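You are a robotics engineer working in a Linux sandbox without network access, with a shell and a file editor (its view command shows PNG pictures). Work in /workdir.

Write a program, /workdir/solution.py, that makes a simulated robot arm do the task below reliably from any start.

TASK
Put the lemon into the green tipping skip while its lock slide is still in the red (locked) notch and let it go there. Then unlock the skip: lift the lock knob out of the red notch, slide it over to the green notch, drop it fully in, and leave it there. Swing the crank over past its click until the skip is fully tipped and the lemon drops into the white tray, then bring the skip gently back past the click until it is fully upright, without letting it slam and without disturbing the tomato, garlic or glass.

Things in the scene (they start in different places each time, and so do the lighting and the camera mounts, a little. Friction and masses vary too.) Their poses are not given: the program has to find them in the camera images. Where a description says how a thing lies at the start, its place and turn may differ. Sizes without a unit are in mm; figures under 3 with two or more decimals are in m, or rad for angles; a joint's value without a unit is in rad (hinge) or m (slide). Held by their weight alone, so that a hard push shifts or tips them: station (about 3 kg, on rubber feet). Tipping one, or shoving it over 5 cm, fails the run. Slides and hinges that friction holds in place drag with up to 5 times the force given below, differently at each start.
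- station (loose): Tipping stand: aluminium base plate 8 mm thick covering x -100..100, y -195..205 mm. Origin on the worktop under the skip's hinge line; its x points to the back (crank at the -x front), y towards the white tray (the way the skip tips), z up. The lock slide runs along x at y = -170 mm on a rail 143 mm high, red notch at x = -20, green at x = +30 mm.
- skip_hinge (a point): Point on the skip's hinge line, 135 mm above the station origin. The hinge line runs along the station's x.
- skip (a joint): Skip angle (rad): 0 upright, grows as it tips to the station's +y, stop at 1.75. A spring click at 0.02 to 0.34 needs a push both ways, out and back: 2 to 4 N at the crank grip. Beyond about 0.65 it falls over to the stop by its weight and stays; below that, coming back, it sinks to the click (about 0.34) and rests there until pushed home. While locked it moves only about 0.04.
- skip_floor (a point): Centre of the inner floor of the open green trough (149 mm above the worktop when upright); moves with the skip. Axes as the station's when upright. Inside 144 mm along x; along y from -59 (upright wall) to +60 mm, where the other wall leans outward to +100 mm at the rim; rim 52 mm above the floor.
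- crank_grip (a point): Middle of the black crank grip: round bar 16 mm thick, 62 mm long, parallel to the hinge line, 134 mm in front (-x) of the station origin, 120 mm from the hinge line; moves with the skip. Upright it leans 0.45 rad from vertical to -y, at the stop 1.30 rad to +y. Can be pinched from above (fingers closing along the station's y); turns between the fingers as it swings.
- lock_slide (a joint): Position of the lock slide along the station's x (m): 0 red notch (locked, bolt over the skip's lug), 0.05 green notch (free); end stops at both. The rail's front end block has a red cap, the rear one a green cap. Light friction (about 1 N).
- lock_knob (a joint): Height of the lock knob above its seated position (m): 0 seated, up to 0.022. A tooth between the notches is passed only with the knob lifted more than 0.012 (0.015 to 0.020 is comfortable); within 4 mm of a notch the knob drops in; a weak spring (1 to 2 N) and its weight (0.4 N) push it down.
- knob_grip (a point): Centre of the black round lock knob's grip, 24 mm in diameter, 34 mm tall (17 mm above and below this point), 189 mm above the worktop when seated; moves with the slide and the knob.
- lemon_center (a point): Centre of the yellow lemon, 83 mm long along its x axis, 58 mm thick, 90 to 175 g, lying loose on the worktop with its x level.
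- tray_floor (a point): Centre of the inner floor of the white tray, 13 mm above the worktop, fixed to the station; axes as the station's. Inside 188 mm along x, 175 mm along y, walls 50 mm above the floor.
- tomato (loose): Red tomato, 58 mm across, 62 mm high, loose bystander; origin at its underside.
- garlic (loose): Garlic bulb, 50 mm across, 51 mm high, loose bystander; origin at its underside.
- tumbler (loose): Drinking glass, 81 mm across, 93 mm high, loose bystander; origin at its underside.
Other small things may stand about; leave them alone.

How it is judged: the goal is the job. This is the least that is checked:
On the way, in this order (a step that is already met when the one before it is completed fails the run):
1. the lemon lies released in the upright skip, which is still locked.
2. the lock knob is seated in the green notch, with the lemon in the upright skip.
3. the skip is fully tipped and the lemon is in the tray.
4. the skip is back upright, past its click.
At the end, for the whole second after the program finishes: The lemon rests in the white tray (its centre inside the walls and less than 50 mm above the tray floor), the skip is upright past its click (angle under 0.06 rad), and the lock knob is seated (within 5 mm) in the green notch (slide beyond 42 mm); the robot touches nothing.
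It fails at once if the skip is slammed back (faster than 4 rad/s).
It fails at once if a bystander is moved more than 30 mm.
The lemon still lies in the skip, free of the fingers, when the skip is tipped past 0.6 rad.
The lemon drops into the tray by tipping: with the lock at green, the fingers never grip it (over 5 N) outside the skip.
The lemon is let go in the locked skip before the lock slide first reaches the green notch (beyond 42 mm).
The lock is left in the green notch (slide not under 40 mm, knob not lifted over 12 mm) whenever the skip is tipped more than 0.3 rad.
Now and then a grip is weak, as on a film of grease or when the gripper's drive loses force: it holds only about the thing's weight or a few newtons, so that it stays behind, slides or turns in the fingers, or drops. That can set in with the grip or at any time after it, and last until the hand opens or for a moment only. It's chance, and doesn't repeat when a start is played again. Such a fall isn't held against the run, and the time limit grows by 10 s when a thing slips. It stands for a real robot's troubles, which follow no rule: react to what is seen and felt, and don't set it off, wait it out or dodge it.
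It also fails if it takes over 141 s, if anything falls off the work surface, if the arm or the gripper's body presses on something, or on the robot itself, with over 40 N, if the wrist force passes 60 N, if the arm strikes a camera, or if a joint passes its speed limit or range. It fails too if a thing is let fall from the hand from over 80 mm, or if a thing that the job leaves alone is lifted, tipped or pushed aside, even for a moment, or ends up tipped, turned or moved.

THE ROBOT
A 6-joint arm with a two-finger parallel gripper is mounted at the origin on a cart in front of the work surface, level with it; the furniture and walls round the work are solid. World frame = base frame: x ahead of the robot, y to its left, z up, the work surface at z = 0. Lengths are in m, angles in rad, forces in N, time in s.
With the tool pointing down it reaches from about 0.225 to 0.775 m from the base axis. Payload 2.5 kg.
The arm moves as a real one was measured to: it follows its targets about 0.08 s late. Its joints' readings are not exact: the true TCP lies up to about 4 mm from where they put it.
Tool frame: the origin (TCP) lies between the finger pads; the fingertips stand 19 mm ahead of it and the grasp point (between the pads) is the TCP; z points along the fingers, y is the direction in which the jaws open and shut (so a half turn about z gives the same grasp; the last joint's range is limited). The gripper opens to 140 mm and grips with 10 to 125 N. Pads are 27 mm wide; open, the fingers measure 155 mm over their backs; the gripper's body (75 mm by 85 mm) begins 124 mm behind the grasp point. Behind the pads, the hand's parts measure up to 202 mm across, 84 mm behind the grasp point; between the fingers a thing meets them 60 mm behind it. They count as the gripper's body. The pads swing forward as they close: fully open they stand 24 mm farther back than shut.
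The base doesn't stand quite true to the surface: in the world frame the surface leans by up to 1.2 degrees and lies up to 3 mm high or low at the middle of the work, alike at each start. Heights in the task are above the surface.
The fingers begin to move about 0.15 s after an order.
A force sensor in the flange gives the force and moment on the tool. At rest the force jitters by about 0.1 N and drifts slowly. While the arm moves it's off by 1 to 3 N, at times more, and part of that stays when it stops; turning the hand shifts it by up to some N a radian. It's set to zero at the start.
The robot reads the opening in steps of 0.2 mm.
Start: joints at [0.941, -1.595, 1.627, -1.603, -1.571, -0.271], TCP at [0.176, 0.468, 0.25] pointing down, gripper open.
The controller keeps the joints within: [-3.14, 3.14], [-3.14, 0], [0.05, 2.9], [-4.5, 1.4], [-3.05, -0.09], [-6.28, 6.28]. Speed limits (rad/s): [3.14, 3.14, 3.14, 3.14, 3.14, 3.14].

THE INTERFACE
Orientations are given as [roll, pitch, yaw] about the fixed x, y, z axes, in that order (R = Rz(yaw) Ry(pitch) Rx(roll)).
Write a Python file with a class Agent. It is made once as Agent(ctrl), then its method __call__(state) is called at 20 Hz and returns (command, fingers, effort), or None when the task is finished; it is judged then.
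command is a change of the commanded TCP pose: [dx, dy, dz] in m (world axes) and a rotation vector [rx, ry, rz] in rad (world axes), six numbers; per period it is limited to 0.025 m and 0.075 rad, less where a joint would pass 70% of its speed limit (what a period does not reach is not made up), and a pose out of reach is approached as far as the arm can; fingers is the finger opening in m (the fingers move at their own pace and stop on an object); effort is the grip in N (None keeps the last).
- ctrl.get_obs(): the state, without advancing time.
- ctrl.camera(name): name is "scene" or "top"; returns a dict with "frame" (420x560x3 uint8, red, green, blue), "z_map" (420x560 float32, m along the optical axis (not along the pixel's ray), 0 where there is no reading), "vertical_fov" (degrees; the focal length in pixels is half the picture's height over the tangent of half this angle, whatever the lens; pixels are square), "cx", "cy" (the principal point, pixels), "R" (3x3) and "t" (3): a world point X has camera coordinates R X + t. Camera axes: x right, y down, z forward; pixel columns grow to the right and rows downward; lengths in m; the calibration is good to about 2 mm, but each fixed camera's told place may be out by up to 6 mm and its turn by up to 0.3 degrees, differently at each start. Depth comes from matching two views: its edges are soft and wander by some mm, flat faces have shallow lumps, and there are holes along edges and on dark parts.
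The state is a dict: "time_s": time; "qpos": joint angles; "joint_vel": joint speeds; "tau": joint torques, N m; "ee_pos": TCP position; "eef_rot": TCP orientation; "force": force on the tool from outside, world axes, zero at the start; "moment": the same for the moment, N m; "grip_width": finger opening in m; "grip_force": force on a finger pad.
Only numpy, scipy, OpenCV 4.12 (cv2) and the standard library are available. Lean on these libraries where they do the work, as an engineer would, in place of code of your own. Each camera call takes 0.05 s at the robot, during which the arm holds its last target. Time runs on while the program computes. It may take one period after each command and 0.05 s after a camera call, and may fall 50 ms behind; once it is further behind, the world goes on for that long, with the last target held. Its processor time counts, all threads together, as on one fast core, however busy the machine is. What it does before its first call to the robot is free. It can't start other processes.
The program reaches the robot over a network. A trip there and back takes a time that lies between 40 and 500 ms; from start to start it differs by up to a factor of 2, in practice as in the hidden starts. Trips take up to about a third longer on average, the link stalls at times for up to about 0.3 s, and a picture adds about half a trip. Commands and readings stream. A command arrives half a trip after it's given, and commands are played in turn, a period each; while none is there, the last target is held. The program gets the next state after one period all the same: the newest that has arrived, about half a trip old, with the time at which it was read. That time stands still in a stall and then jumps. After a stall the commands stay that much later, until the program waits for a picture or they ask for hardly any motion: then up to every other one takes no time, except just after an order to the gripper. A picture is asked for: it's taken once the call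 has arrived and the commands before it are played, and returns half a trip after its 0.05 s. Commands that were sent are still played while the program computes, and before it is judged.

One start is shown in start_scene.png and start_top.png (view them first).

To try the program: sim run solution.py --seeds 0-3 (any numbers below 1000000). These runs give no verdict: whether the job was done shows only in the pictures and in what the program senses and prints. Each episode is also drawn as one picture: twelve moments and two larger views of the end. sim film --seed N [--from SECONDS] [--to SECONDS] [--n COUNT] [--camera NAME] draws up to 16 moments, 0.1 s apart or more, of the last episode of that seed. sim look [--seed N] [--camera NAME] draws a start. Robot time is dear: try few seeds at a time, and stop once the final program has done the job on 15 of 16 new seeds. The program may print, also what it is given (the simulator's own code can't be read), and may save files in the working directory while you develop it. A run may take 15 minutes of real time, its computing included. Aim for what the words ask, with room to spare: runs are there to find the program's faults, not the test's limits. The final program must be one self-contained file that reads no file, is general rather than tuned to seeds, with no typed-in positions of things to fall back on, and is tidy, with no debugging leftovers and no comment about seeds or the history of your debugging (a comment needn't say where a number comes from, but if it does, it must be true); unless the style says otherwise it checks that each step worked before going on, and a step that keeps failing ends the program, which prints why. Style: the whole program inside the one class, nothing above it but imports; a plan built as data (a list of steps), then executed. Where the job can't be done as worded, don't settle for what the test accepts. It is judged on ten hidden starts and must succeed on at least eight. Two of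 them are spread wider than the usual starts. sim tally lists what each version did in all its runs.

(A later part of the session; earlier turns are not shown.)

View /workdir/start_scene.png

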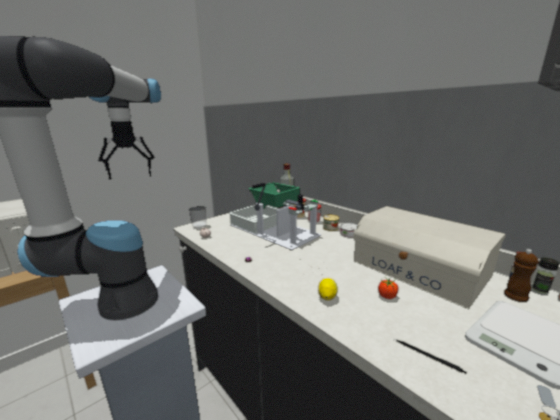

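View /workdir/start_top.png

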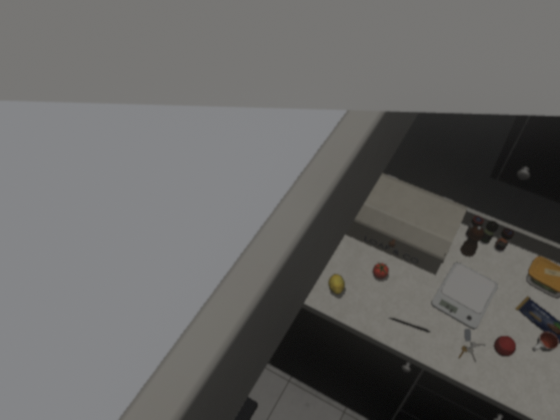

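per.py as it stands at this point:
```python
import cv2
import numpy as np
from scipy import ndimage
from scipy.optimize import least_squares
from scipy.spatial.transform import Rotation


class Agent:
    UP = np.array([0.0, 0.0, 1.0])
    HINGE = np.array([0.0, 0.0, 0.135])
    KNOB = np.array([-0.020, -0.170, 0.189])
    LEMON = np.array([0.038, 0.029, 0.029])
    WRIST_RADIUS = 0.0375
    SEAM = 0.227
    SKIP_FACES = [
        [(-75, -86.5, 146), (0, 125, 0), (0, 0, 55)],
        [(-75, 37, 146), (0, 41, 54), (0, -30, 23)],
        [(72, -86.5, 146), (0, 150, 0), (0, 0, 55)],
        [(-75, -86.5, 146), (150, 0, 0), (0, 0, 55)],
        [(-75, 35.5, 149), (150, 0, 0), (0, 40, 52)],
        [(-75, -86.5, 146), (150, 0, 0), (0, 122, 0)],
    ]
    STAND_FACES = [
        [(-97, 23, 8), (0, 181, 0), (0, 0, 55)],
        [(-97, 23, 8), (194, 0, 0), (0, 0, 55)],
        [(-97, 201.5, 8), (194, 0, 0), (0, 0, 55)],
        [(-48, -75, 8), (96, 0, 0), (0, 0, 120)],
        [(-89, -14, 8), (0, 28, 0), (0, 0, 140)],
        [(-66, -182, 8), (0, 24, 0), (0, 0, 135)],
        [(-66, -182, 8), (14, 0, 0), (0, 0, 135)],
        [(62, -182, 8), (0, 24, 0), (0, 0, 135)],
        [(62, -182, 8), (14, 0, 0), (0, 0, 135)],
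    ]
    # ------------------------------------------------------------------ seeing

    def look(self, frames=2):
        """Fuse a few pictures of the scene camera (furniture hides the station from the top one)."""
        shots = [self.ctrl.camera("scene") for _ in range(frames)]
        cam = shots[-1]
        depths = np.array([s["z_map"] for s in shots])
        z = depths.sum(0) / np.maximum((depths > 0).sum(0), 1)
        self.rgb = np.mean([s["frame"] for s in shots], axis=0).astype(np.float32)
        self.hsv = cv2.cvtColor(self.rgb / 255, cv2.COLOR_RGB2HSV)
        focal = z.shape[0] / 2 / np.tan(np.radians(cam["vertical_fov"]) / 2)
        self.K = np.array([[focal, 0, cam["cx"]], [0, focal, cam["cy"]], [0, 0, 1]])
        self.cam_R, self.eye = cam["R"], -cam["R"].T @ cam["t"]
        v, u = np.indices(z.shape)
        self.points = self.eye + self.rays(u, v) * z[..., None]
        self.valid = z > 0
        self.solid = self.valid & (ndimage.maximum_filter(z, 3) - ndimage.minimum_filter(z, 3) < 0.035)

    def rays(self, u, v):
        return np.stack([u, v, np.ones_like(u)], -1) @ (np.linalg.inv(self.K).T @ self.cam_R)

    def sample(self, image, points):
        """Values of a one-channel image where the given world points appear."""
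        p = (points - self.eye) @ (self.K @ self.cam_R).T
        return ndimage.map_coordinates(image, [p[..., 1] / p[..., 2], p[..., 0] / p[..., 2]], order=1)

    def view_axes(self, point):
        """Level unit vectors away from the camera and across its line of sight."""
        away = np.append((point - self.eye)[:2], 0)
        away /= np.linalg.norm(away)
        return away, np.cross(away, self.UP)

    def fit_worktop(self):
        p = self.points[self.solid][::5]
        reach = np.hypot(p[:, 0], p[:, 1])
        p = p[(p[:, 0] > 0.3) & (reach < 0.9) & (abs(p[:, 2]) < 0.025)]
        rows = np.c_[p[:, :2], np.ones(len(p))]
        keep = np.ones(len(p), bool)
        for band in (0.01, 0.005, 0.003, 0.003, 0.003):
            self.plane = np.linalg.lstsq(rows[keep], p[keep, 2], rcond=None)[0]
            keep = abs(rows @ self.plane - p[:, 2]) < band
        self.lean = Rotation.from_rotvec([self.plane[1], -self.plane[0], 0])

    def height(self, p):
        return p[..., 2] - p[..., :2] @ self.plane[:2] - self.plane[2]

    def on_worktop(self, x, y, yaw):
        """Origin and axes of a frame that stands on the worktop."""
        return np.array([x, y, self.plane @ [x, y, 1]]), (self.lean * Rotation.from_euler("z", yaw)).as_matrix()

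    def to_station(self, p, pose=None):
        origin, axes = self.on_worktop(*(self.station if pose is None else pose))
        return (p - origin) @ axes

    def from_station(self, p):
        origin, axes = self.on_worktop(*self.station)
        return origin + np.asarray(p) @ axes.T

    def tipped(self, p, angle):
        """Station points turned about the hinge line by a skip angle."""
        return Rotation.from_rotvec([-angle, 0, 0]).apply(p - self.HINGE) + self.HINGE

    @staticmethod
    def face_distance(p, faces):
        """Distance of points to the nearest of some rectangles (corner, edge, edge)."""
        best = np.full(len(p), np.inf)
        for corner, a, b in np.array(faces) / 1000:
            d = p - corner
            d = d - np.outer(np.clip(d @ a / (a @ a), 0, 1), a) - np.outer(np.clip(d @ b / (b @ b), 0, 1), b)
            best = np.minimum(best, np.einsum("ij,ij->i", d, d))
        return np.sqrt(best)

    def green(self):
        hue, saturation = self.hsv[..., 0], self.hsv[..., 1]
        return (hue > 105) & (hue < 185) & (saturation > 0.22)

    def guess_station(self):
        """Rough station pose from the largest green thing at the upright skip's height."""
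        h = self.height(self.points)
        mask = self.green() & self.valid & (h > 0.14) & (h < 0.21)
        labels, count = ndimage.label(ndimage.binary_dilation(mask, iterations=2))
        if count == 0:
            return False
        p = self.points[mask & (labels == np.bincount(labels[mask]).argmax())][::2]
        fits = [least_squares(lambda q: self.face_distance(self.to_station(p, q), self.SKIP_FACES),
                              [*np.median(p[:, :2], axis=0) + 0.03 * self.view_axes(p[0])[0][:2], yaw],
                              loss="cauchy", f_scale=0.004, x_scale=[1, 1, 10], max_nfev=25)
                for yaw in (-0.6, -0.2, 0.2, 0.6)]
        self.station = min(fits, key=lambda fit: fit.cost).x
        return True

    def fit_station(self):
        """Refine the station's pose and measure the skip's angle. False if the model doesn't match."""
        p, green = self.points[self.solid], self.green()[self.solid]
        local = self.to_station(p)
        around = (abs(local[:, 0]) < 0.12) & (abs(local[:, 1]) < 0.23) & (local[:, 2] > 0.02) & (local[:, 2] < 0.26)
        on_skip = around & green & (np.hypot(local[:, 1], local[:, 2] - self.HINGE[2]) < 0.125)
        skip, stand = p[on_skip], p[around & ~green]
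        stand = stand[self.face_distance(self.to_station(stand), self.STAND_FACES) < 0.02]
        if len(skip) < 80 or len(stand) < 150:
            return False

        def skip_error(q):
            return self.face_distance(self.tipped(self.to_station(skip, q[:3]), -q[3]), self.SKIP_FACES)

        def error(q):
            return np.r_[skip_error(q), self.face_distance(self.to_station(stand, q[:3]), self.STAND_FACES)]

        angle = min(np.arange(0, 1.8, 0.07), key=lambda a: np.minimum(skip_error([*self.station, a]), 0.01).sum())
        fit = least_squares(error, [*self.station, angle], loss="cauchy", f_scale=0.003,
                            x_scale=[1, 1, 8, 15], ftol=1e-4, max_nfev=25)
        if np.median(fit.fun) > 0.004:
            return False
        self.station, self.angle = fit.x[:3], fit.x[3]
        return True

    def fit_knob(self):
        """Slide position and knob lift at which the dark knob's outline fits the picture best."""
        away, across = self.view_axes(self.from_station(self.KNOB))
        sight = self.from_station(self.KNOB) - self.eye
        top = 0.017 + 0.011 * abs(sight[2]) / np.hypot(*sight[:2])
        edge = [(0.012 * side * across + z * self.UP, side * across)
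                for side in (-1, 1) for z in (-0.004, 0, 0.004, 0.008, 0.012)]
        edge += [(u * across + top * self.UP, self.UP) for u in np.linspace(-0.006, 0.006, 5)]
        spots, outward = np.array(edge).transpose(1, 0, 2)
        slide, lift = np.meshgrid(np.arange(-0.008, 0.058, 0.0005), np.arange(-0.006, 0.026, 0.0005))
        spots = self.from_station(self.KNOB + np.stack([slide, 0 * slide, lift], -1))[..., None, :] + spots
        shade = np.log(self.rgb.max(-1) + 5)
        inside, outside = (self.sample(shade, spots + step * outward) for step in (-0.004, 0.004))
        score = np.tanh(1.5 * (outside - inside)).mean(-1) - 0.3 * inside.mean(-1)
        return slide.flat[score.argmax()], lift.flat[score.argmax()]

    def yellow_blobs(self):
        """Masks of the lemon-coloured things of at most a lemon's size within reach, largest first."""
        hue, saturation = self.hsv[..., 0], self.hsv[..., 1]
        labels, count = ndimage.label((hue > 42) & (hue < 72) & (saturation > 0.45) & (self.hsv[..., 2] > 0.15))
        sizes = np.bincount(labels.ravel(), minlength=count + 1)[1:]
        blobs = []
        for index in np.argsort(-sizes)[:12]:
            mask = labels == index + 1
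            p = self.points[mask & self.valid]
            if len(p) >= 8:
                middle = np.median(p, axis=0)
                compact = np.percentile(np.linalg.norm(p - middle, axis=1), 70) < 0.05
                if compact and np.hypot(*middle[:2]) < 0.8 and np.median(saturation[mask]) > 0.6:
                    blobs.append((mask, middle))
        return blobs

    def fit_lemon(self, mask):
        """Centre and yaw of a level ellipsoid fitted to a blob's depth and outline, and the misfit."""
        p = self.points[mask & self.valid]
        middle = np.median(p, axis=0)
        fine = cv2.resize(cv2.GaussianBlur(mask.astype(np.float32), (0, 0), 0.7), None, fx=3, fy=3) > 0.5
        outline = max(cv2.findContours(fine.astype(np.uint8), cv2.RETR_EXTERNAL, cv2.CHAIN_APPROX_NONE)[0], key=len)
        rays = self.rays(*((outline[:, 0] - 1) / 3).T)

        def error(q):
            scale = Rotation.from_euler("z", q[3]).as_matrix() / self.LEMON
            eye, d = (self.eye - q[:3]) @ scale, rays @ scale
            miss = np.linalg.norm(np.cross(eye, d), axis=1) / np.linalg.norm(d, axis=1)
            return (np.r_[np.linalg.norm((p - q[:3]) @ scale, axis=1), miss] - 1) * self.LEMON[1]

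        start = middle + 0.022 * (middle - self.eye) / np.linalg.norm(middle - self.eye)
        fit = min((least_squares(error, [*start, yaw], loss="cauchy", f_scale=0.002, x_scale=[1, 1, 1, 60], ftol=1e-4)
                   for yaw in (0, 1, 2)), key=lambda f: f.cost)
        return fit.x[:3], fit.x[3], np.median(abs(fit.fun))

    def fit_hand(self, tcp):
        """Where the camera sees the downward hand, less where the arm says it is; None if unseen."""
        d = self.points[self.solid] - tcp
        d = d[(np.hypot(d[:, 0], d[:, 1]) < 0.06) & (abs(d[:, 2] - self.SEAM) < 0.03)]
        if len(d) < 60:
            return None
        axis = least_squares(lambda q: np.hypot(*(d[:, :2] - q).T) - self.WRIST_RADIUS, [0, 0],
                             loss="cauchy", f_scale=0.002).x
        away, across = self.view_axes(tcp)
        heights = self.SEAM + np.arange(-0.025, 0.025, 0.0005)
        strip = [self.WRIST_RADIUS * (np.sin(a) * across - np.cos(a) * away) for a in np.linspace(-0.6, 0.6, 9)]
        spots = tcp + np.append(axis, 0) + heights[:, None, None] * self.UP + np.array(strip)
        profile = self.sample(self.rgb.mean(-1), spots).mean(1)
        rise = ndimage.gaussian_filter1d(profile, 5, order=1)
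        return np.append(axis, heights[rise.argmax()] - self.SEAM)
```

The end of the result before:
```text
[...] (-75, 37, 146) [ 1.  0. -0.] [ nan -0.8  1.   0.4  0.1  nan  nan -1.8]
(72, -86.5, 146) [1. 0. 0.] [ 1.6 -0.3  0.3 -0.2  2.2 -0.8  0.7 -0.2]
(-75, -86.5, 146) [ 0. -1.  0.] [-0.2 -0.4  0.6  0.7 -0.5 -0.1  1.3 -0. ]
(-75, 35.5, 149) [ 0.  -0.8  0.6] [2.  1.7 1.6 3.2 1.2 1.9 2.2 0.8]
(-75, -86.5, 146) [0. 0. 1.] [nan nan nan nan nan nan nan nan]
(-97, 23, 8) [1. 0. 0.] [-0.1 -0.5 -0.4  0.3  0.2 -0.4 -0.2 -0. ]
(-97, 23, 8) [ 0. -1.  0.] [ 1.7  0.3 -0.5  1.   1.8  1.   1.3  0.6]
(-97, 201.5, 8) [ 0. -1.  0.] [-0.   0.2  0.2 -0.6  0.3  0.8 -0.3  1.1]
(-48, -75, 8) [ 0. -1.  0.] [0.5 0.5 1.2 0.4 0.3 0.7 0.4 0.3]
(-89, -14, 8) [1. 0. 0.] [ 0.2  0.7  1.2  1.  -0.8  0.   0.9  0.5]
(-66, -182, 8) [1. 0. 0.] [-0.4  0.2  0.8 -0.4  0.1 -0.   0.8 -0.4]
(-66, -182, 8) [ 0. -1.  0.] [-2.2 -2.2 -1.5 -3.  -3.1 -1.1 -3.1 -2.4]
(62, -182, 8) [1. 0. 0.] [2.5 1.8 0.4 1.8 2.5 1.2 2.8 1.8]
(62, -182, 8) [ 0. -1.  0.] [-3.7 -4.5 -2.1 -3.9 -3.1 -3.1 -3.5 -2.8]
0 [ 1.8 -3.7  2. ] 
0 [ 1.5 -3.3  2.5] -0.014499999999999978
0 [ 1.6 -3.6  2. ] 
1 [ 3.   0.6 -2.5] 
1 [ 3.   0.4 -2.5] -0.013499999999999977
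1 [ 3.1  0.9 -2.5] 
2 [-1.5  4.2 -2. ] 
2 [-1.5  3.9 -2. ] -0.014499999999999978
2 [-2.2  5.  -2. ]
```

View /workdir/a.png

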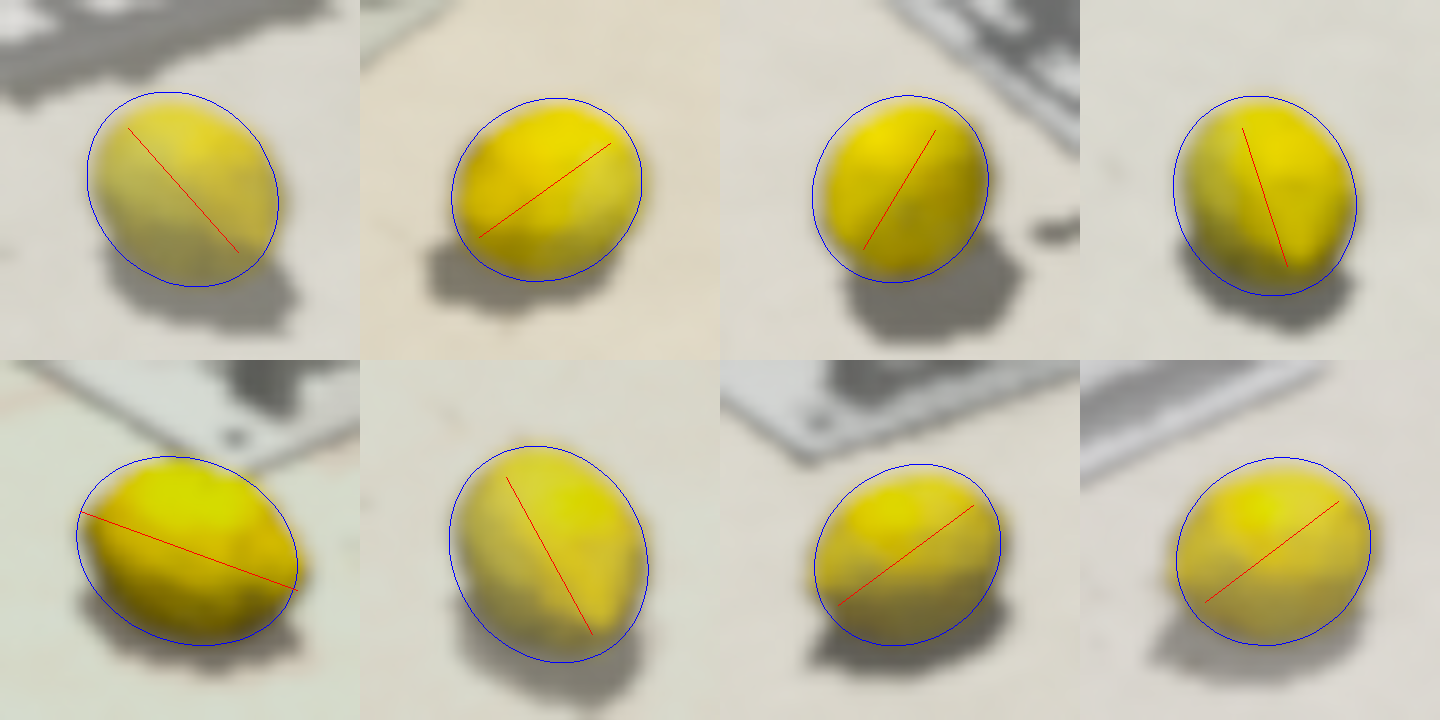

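```bash
cd /workdir; cat > head.part <<'E'
import cv2
import numpy as np
from scipy import ndimage
from scipy.optimize import least_squares
from scipy.spatial.transform import Rotation


class Agent:
    """Loads the lemon into the skip, unlocks the skip, tips it and brings it back.

    The plan is a list of steps. Each is a generator that yields one command per period and raises
    RuntimeError if its check fails. Things are located in the world as the camera sees it; `offset`,
    measured by looking at the hand, carries them over to the arm's own coordinates.
    """

    PERIOD = 0.05
    TRIES = 4
    TIME_LIMIT = 141.0
    UP = np.array([0.0, 0.0, 1.0])
    DOWN = Rotation.from_euler("x", np.pi)

    # Station frame, m: skip upright, knob seated in the red notch.
    HINGE = np.array([0.0, 0.0, 0.135])
    SKIP_FLOOR = np.array([0.0, -0.0245, 0.149])
    KNOB = np.array([-0.020, -0.170, 0.189])
    CRANK = np.array([-0.134, -0.120 * np.sin(0.45), 0.135 + 0.120 * np.cos(0.45)])
    KNOB_WIDTH, KNOB_LIFT, SLIDE_TRAVEL = 0.024, 0.017, 0.050
    CRANK_WIDTH, CLICK, STOP = 0.016, 0.34, 1.75
    TRAVEL_HEIGHT = 0.30

    # Faces that the camera can see, as (corner, edge, edge) in mm in the station frame.
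    SKIP_FACES = [
        [(-75, -86.5, 146), (0, 125, 0), (0, 0, 55)],
        [(-75, 37, 146), (0, 41, 54), (0, -30, 23)],
        [(72, -86.5, 146), (0, 150, 0), (0, 0, 55)],
        [(-75, -86.5, 146), (150, 0, 0), (0, 0, 55)],
        [(-75, 34.5, 149), (150, 0, 0), (0, 40, 52)],
        [(-75, -86.5, 146), (150, 0, 0), (0, 122, 0)],
    ]
    STAND_FACES = [
        [(-97, 23, 8), (0, 181, 0), (0, 0, 55)],
        [(-97, 23, 8), (194, 0, 0), (0, 0, 55)],
        [(-97, 201.5, 8), (194, 0, 0), (0, 0, 55)],
        [(-48, -75, 8), (96, 0, 0), (0, 0, 120)],
        [(-89, -14, 8), (0, 28, 0), (0, 0, 140)],
        [(-66, -180, 8), (0, 22, 0), (0, 0, 135)],
        [(-66, -180, 8), (14, 0, 0), (0, 0, 135)],
        [(64, -180, 8), (0, 22, 0), (0, 0, 135)],
        [(64, -180, 8), (14, 0, 0), (0, 0, 135)],
    ]

    LEMON = np.array([0.038, 0.029, 0.029])  # half axes, without the tips
    WRIST_RADIUS = 0.0375
    SEAM = 0.225  # from the TCP up to where the black gripper meets the bright wrist

    def __init__(self, ctrl):
        self.ctrl = ctrl
        # (name, action, step to resume from if it fails)
        self.plan = [
            ("survey", self.survey, "survey"),
            ("locate hand", self.locate_hand, "locate hand"),
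            ("pick lemon", self.pick_lemon, "pick lemon"),
            ("load skip", self.load_skip, "pick lemon"),
            ("unlock", self.unlock, "unlock"),
            ("tip skip", self.tip_skip, "tip skip"),
            ("return skip", self.return_skip, "return skip"),
            ("check result", self.check_result, "unlock"),
        ]
        self.routine = self.execute()
        self.state = self.pos = self.rot = None
        self.recent = []
        self.opening, self.effort = 0.14, 10.0
        self.force_zero = np.zeros(3)
        self.offset = np.zeros(3)
        self.crank_shift = np.zeros(3)
        self.delay = 0.5
        self.held = None

    def __call__(self, state):
        self.state = state
        if not self.recent or state["time_s"] > self.recent[-1]["time_s"]:
            self.recent = self.recent[-5:] + [state]
        if self.pos is None:
            self.adopt_pose()
        command = next(self.routine, None)
        return None if command is None else (command, self.opening, self.effort)

    def execute(self):
        names = [step[0] for step in self.plan]
        failures = dict.fromkeys(names, 0)
        index = 0
        while index < len(self.plan):
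            name, action, resume = self.plan[index]
            try:
                yield from action()
                self.report(f"{name}: done")
                index += 1
            except RuntimeError as reason:
                self.report(f"{name}: {reason}")
                failures[name] += 1
                yield from self.withdraw()
                if failures[name] >= self.TRIES:
                    self.report(f"giving up: '{name}' failed {self.TRIES} times, last because {reason}")
                    return
                index = names.index(resume)

    def report(self, text):
        print(f"{self.state['time_s']:6.1f} s  {text}")

    @staticmethod
    def require(condition, reason):
        if not condition:
            raise RuntimeError(reason)

E
cat > steps.part <<'E'
    # ------------------------------------------------------------------ steps

    def survey(self):
        yield from self.hold(0.1)
        self.look(3)
        self.fit_worktop()
        self.require(self.guess_station() and self.fit_station(), "the station is not in sight")
        self.require(self.find_lemon() is not None, "the lemon is not in sight")

    def locate_hand(self):
        spot = self.from_station([-0.08, -0.17, self.TRAVEL_HEIGHT])
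        self.opening = 0.09
        yield from self.travel(spot, self.station_grip())
        self.look()
        offset = self.fit_hand(self.pos)
        self.require(offset is not None and np.linalg.norm(offset) < 0.025, "the hand is not seen where expected")
        self.offset = offset

    def pick_lemon(self):
        if self.held == "lemon":
            return
        yield from self.observe()
        if self.lemon_in_skip():
            return
        lemon = self.find_lemon()
        self.require(lemon is not None, "the lemon is not in sight")
        grasp, rot, self.opening = self.choose_grasp(*lemon)
        back = rot.apply([0, 0, -1])
        above = grasp + back * (self.TRAVEL_HEIGHT - 0.04 - self.height(grasp))
        yield from self.travel(above, rot)
        self.tare()
        yield from self.move(grasp + 0.07 * back, speed=0.2, guard=self.force_guard(15))
        yield from self.move(grasp, speed=0.06, guard=self.force_guard(12))
        yield from self.settle()
        yield from self.grip(0.0, 25)
        self.require(0.045 < self.state["grip_width"] < 0.088, "the fingers missed the lemon")
        self.held = "lemon"
        yield from self.move(grasp + 0.025 * back, speed=0.05, guard=self.lemon_guard)
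        yield from self.settle(self.lemon_guard)
        yield from self.move(above, speed=0.2, guard=self.lemon_guard)

    def load_skip(self):
        if self.held == "lemon":
            rest = self.from_station(self.SKIP_FLOOR + [0, 0.005, self.LEMON[2] + 0.003])
            hover = rest + (self.TRAVEL_HEIGHT - self.height(rest)) * self.UP
            yield from self.travel(hover, self.station_grip(), self.lemon_guard)
            self.look()
            lemon = self.find_lemon(near=hover)
            hang = np.array([0, 0, -0.003]) if lemon is None else np.clip(lemon[0] - hover, -0.02, 0.02)
            self.tare()
            yield from self.move(rest - hang + 0.02 * self.UP, speed=0.12, guard=self.lemon_guard)
            yield from self.move(rest - hang, speed=0.03, guard=self.lemon_guard)
            yield from self.settle()
            self.held = None
            yield from self.withdraw()
        yield from self.observe()
        self.require(self.lemon_in_skip(), "the lemon is not in the skip")

    def unlock(self):
        yield from self.observe()
        if self.unlocked():
            return
        slide, lift = self.fit_knob()
        slide, lift = (0.0 if slide < 0.005 else slide), (0.0 if lift < 0.006 else lift)
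        along, _, up = self.on_worktop(*self.station)[1].T
        grasp = self.from_station(self.KNOB + [slide, 0, lift + 0.009])
        self.opening = 0.05
        yield from self.travel(grasp + 0.05 * up, self.station_grip())
        self.tare()
        yield from self.move(grasp, speed=0.05, guard=self.force_guard(10))
        grasp = grasp + (yield from self.pinch("knob", self.KNOB_WIDTH))
        guard = self.knob_guard
        lifted = grasp + (self.KNOB_LIFT - lift) * up
        over_green = lifted + (self.SLIDE_TRAVEL - 0.0005 - slide) * along
        yield from self.move(lifted, speed=0.02, guard=guard)
        yield from self.move(lifted + 0.17 * (over_green - lifted), speed=0.012, guard=guard)
        yield from self.settle(guard)
        yield from self.move(over_green, speed=0.018, guard=guard)
        yield from self.settle(guard)
        yield from self.move(over_green - (self.KNOB_LIFT - 0.001) * up, speed=0.02)
        yield from self.settle()
        yield from self.withdraw()
        yield from self.observe()
        self.require(self.unlocked(), "the knob is not seated in the green notch")

    def tip_skip(self):
        yield from self.take_crank()
        if self.angle < self.CLICK:
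            yield from self.swing(self.CLICK + 0.08, 0.22)
        yield from self.swing(self.STOP, 0.33)
        yield from self.settle()
        self.look()
        self.require(self.fit_station(), "the station is not in sight")
        self.require(self.angle > self.STOP - 0.08, f"the skip tipped only to {self.angle:.2f} rad")

    def return_skip(self):
        yield from self.take_crank()
        if self.crank_angle > self.CLICK + 0.1:
            yield from self.swing(self.CLICK + 0.1, 0.35)
        yield from self.swing(0.0, 0.15)
        yield from self.settle()
        yield from self.withdraw()
        yield from self.observe()
        self.require(self.angle < 0.06, f"the skip still leans {self.angle:.2f} rad")

    def check_result(self):
        yield from self.observe()
        self.require(not self.lemon_in_skip(), "the lemon stayed in the skip")
        self.require(self.unlocked(), "the knob has left the green notch")
        if not self.lemon_in_tray():
            self.report("the lemon has left the skip but can't be seen in the tray")

    # ------------------------------------------------------------------ handling

    def observe(self):
        """Bring the picture and the station's state up to date, unless nothing has moved since."""
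        if not self.picture_fresh:
            yield from self.settle()
            self.look()
        self.require(self.fit_station(), "the station is not in sight")

    def withdraw(self):
        """Let go of anything but a carried lemon, and back out along the fingers."""
        yield from self.settle()
        if self.held == "lemon" and self.state["grip_width"] > 0.045:
            return
        if self.opening == 0:
            yield from self.grip(self.state["grip_width"] + 0.026, self.effort)
        self.held = None
        rise = self.TRAVEL_HEIGHT - self.height(self.tcp()) if self.plane is not None else 0
        if rise > 0.005:
            yield from self.move(self.tcp() + self.rot.apply([0, 0, -rise]), speed=0.13)

    def station_grip(self, tilt=0.0):
        """Hand pointing down with the jaws along the station's y, leaning by tilt towards the tray."""
        return self.lean * Rotation.from_euler("xz", [-tilt, self.station[2]]) * self.DOWN

    def choose_grasp(self, centre, yaw):
        """Grasp across the lemon's waist that keeps the hand clear of everything seen around it."""
        p = self.points[self.solid]
        p = p[(self.height(p) > 0.012) & (self.height(p) < 0.26) & (np.linalg.norm((p - centre)[:, :2], axis=1) < 0.25)]
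        p = p[np.linalg.norm(p - centre, axis=1) > 0.05]
        p = np.vstack([p, p + 0.015 * self.view_axes(centre)[0]])
        grasp = centre + 0.002 * self.UP
        yaw = self.station[2] + (yaw - self.station[2] + np.pi / 2) % np.pi - np.pi / 2
        options = []
        for turn in (0, -0.2, 0.2, -0.4, 0.4):
            for tilt in (0, -0.25, 0.25, -0.5, 0.5):
                rot = Rotation.from_euler("yz", [tilt, yaw + turn]) * self.DOWN
                if rot.apply([0, 0, -1])[:2] @ grasp[:2] > 0.25 * np.hypot(*grasp[:2]):
                    continue
                local = rot.apply(p - grasp, inverse=True)
                for opening in (0.092, 0.078):
                    room = self.clearance(local, opening)
                    merit = min(room, 0.016) - 0.012 * (abs(turn) + abs(tilt)) + 0.15 * opening
                    options.append((merit, room, rot, opening))
        _, room, rot, opening = max(options, key=lambda option: option[0])
        self.require(room > 0.002, "there is no room to grasp the lemon")
        return grasp, rot, opening

    @staticmethod
    def clearance(p, opening):
        """Least gap between tool-frame points and the space that the hand sweeps on its way in."""
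        x, y, behind = abs(p[:, 0]), abs(p[:, 1]), -p[:, 2]
        fingers = np.max([x - 0.014, y - opening / 2 - 0.014, -0.019 - behind], axis=0)
        links = np.max([x - 0.020, y - opening / 2 - 0.036, 0.055 - behind], axis=0)
        body = np.maximum(np.hypot(x, y) - 0.045, 0.124 - behind)
        return np.min([fingers, links, body], initial=1.0)

    def pinch(self, name, width):
        """Close lightly on a part of the station and centre the hand on it; returns the hand's shift."""
        yield from self.settle()
        self.tare()
        start = self.tcp()
        yield from self.grip(0.0, 10)
        jaw = self.rot.apply([0, 1, 0])
        for _ in range(4):
            self.require(self.state["grip_width"] > width - 0.005, f"the fingers missed the {name}")
            push = self.steady_force() @ jaw
            if abs(push) < 2.0:
                break
            gap = np.clip((self.state["grip_width"] - width) / 2, 0.0004, 0.006)
            yield from self.move(self.tcp() + np.sign(push) * gap * jaw, speed=0.015)
            yield from self.settle()
        self.require(abs(self.state["grip_width"] - width) < 0.004, f"the {name} is not squarely in the fingers")
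        self.held = name
        return self.tcp() - start

    def crank_pose(self, angle):
        """The hand is upright through the click, then leans with the crank so that the pads keep driving it."""
        rot = self.station_grip(0.7 * np.clip((angle - 0.6) / (self.STOP - 0.6), 0, 1))
        return self.from_station(self.tipped(self.CRANK, angle)) + rot.apply([0, 0, 0.004]) + self.crank_shift, rot

    def take_crank(self):
        if self.held == "crank":
            return
        yield from self.observe()
        self.crank_angle = 0.0 if self.angle < 0.08 else min(self.angle, self.STOP)
        self.crank_station = self.station
        grasp, rot = self.crank_pose(self.crank_angle)
        self.opening = 0.05
        yield from self.travel(grasp + rot.apply([0, 0, -0.055]), rot)
        self.tare()
        yield from self.move(grasp, speed=0.05, guard=self.force_guard(10))
        shift = yield from self.pinch("crank", self.CRANK_WIDTH)
        self.crank_shift = self.crank_shift + shift
        yield from self.grip(0.0, 18)

    def swing(self, goal, rate):
        start = self.crank_angle
        self.station = self.crank_station
        for share in self.profile(abs(goal - start) / rate):
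            self.require(self.state["grip_width"] > self.CRANK_WIDTH - 0.005, "the crank slipped out of the fingers")
            self.force_guard(25)()
            self.crank_angle = start + share * (goal - start)
            yield self.command(*self.crank_pose(self.crank_angle))

    def force_guard(self, limit):
        return lambda: self.require(np.linalg.norm(self.force()) < limit, "the hand met something in its way")

    def lemon_guard(self):
        self.require(self.state["grip_width"] > 0.045, "the lemon slipped out of the fingers")

    def knob_guard(self):
        self.require(self.state["grip_width"] > self.KNOB_WIDTH - 0.003, "the knob slipped out of the fingers")
        self.require(abs(self.force() @ self.rot.apply([1, 0, 0])) < 10, "the slide is blocked")

    # ------------------------------------------------------------------ moving

    def adopt_pose(self):
        self.pos = np.array(self.state["ee_pos"], float)
        self.rot = Rotation.from_euler("xyz", self.state["eef_rot"])

    def tcp(self):
        return self.pos + self.offset

    def force(self):
        return self.state["force"] - self.force_zero

    def steady_force(self):
        return np.mean([s["force"] for s in self.recent[-3:]], axis=0) - self.force_zero

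    def tare(self):
        self.force_zero = self.force_zero + self.steady_force()

    def command(self, point, rot):
        pos = point - self.offset
        change = np.r_[pos - self.pos, (rot * self.rot.inv()).as_rotvec()]
        self.pos, self.rot = pos, rot
        self.picture_fresh = self.at_rest = False
        return change

    def profile(self, duration, ramp=0.35):
        """Share of the way at each period: even speed between gentle ramps."""
        t = np.arange(self.PERIOD / 2, duration + ramp, self.PERIOD)
        speed = np.clip(np.minimum(t, duration + ramp - t) / ramp, 0.01, 1)
        return np.cumsum(speed) / speed.sum()

    def move(self, point, rot=None, speed=0.28, guard=None):
        start, start_rot = self.tcp(), self.rot
        turn = np.zeros(3) if rot is None else (rot * start_rot.inv()).as_rotvec()
        for share in self.profile(max(np.linalg.norm(point - start) / speed, np.linalg.norm(turn) / 1.0)):
            if guard:
                guard()
            yield self.command(start + share * (point - start), Rotation.from_rotvec(share * turn) * start_rot)

    def travel(self, point, rot, guard=None):
        """Go to a pose by way of the travel height, and stop there."""
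        def raised(p):
            return p + max(self.TRAVEL_HEIGHT - self.height(p), 0) * self.UP

        for via, via_rot in ((raised(self.tcp()), None), (raised(point), rot), (point, None)):
            if via_rot is not None or np.linalg.norm(via - self.tcp()) > 0.003:
                yield from self.move(via, via_rot, guard=guard)
        yield from self.settle(guard)
        self.adopt_pose()
        if np.linalg.norm(point - self.tcp()) > 0.001:
            yield from self.move(point, rot, guard=guard)
            yield from self.settle(guard)
            self.adopt_pose()
        self.require(np.linalg.norm(point - self.tcp()) < 0.005, "the place is out of reach")

    def hold(self, duration, guard=None):
        """Stand still until the readings' clock has run on for this long."""
        end = self.state["time_s"] + duration
        while self.state["time_s"] < end:
            if guard:
                guard()
            yield np.zeros(6)

    def settle(self, guard=None):
        """Wait until the readings show the arm at rest after the last command."""
        if self.at_rest:
            return
        yield from self.hold(self.delay + 0.1, guard)
        for _ in range(20):
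            path = np.array([s["ee_pos"] for s in self.recent[-3:]])
            if np.ptp(path, axis=0).max() < 0.0002 and np.linalg.norm(path[-1] - self.pos) < 0.002:
                break
            yield from self.hold(0.04, guard)
        self.at_rest = True

    def grip(self, opening, effort):
        """Order the fingers and wait until they have stopped."""
        self.opening, self.effort = min(opening, 0.14), effort
        self.picture_fresh = False
        yield from self.hold(self.delay + 0.35)
        for _ in range(30):
            still = np.ptp([s["grip_width"] for s in self.recent[-4:]]) < 0.0005
            if still and (abs(self.state["grip_width"] - self.opening) < 0.002 or self.state["grip_force"] > 1):
                break
            yield from self.hold(0.04)

E
python3 - <<'E'
s=open('see.part').read()
s=s.replace('''        shots = [self.ctrl.camera("scene") for _ in range(frames)]
''','''        shots, times = [], []
        for _ in range(frames):
            shots.append(self.ctrl.camera("scene"))
            times.append(self.ctrl.get_obs()["time_s"])
        self.trips += [(gap - 0.05) / 1.5 for gap in np.diff(times)]
        self.delay = np.median(self.trips)
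        self.picture_fresh = True
''')
s=s.replace("top = 0.017 + 0.011 * abs(sight[2]) / np.hypot(*sight[:2])","top = 0.0145")
s=s.replace("        sight = self.from_station(self.KNOB) - self.eye\n","").replace("away, across = self.view_axes(self.from_station(self.KNOB))","across = self.view_axes(self.from_station(self.KNOB))[1]")
s=s.replace("(saturation > 0.45)","(saturation > 0.4)").replace("np.median(saturation[mask]) > 0.6","np.median(saturation[mask]) > 0.5")
s=s.replace('''    def fit_hand(''','''    def find_lemon(self, near=None):
        """Centre and yaw of the lemon, if enough of it shows."""
        for mask, middle in self.yellow_blobs():
            if mask.sum() >= 50 and (near is None or np.linalg.norm(middle - near) < 0.06):
                centre, yaw, misfit = self.fit_lemon(mask)
                if misfit < 0.004:
                    return centre, yaw
        return None

    def yellow_within(self, low, high):
        spots = [self.to_station(middle) for _, middle in self.yellow_blobs()]
        return any((spot > low).all() and (spot < high).all() for spot in spots)

    def lemon_in_skip(self):
        return self.yellow_within([-0.08, -0.09, 0.15], [0.085, 0.085, 0.23])

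    def lemon_in_tray(self):
        return self.yellow_within([-0.10, 0.015, 0.01], [0.105, 0.215, 0.09])

    def unlocked(self):
        slide, lift = self.fit_knob()
        return slide > self.SLIDE_TRAVEL - 0.006 and lift < 0.006

    def fit_hand(''')
open('see.part','w').write(s)
s=open('head.part').read()
s=s.replace("        self.delay = 0.5\n","        self.trips, self.delay = [], 0.5\n        self.picture_fresh, self.at_rest = False, True\n        self.plane = None\n")
open('head.part','w').write(s)
E
cat head.part steps.part see.part > solution.py
cat > tail.py <<'E'


import pickle, os
Base = Agent
class Agent(Base):
    def __init__(s, ctrl):
        super().__init__(ctrl); s.log=[]; s.pics=[]
        s.tag='/workdir/log/r%d.pkl'%len(os.listdir('/workdir/log')); open(s.tag,'wb'); print(s.tag)
        s.ctrl=type('C',(),{})(); s.ctrl.get_obs=ctrl.get_obs
        def cam(n):
            d=ctrl.camera(n); s.pics.append((s.state['time_s'],d)); return d
        s.ctrl.camera=cam
    def __call__(s, st):
        try: r=super().__call__(st)
        except Exception:
            import traceback; print(traceback.format_exc()); r=None
        s.log.append((st,s.pos.copy(),s.opening,s.effort,s.held,s.force_zero.copy(),getattr(s,'crank_angle',0)))
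        if r is None: pickle.dump((s.log,s.pics),open(s.tag,'wb'))
        return r
    def fit_station(s):
        r=super().fit_station(); print('   station',r,s.station.round(4),'angle %.3f'%s.angle,'delay %.2f'%s.delay); return r
    def fit_knob(s):
        r=super().fit_knob(); print('   knob',np.round(r,4)); return r
    def fit_hand(s,p):
        r=super().fit_hand(p); print('   hand',np.round(r,4)); return r
    def find_lemon(s,near=None):
        r=super().find_lemon(near); print('   lemon',r and (r[0].round(4),round(r[1],2)), None if near is None or r is None else (r[0]-near).round(4)); return r
    def pinch(s,n,w):
        r=yield from super().pinch(n,w); print('   pinch',r.round(4),s.state['grip_width'],s.steady_force().round(1)); return r
    def choose_grasp(s,c,y):
        r=super().choose_grasp(c,y); print('   grasp',r[1].as_euler('xyz').round(2),r[2]); return r
    def yellow_within(s,lo,hi):
        print('   yellow',[(int(m.sum()),s.to_station(p).round(3)) for m,p in s.yellow_blobs()]); return super().yellow_within(lo,hi)
E
mkdir -p log
cat solution.py tail.py > touch.py; cat >> touch.py <<'E'
    def pick_lemon(s):
        s.opening=0
        p=np.array([.40,-.05,0]);p[2]=s.plane@[.4,-.05,1]
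        yield from s.travel(p+[0,0,.032],s.rot)
        s.tare()
        for i in range(30):
            yield from s.move(s.tcp()-[0,0,.003 if i<2 else .001],speed=.1); yield from s.settle()
            print(round(s.height(s.tcp()),4),(s.state['ee_pos']-s.pos).round(4),s.steady_force().round(1))
            if s.steady_force()[2]>6: break
        yield from s.withdraw()
        del s.plan[3:]
E
sim run touch.py --seeds 0; cat solution.py tail.py > dev.py; sim run dev.py --seeds 1
```

```text
seed 0: ran (15.72 s, 0.2 s of it while the program computed)
  peaks (forces smoothed over 0.04 s; joint_speed as a share of its limit): {'wrist_N': 11.21, 'joint_speed': 0.27}
  printed:
    /workdir/log/r0.pkl
       station True [ 0.6483  0.0275 -0.2098] angle 0.006 delay 0.29
       lemon (array([ 0.5064, -0.2785,  0.0333]), np.float64(0.91)) None
       0.1 s  survey: done
       hand [ 0.0012 -0.0015  0.0045]
       5.5 s  locate hand: done
    0.029 [ 0. -0.  0.] [ 0.2 -0.2  0.7]
    0.026 [ 0.0004 -0.0004  0.0005] [-1.8 -0.6 11.3]
      14.1 s  pick lemon: done
seed 0 drawn, picture: /workdir/pics/film_14_0.png
1 run
seed 1: ran (86.88 s, 0.8 s of it while the program computed)
  peaks (forces smoothed over 0.04 s; joint_speed as a share of its limit): {'wrist_N': 23.55, 'joint_speed': 0.24}
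  printed:
    /workdir/log/r1.pkl
       station True [0.5482 0.0721 0.2025] angle -0.003 delay 0.34
       lemon (array([ 0.5572, -0.2522,  0.0268]), np.float64(3.23)) None
       0.1 s  survey: done
       hand [0.0021 0.0027 0.    ]
       5.8 s  locate hand: done
       station True [0.5482 0.0722 0.202 ] angle -0.002 delay 0.34
       yellow [(267, array([-0.077, -0.331,  0.041])), (16, array([-0.093, -0.595,  0.047]))]
       lemon (array([ 0.557 , -0.2529,  0.0272]), np.float64(3.25)) None
       grasp [3.14 0.   0.11] 0.092
      15.9 s  pick lemon: done
       lemon (array([0.5476, 0.0582, 0.296 ]), np.float64(3.65)) [-0.0038  0.0037  0.0008]
       station True [0.5483 0.0717 0.2019] angle 0.013 delay 0.34
       yellow [(105, array([-0.007, -0.03 ,  0.196])), (16, array([-0.093, -0.594,  0.046]))]
      25.0 s  load skip: done
       station True [0.5483 0.0717 0.2019] angle 0.013 delay 0.34
       knob [ 0.    -0.001]
       knob [ 0.    -0.001]
       pinch [-0.0003  0.0016 -0.    ] 0.02323 [-1.   2.4  3.8]
       station True [0.5484 0.0718 0.2021] angle 0.006 delay 0.34
       knob [ 0.049  -0.0025]
      44.6 s  unlock: done
       station True [0.5484 0.0718 0.2021] angle 0.006 delay 0.34
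       pinch [-0.0002  0.0012 -0.    ] 0.01518 [1.2 0.7 1. ]
       station True [0.5483 0.0707 0.2059] angle 1.775 delay 0.34
      62.2 s  tip skip: done
      62.2 s  return skip: the hand met something in its way
       station True [0.5482 0.0709 0.2061] angle 1.771 delay 0.34
       pinch [ 0.0001 -0.0006  0.0005] 0.01518 [-1.2 -0.5  2.4]
       station True [0.5486 0.0708 0.2053] angle -0.002 delay 0.34
      84.1 s  return skip: done
       station True [0.5486 0.0708 0.2053] angle -0.002 delay 0.34
       yellow [(140, array([-0.028,  0.117,  0.054])), (16, array([-0.095, -0.593,  0.047]))]
       knob [ 0.049  -0.0025]
       yellow [(140, array([-0.028,  0.117,  0.054])), (16, array([-0.095, -0.593,  0.047]))]
      84.1 s  check result: done
seed 1 drawn, picture: /workdir/pics/film_15_1.png
1 run
```

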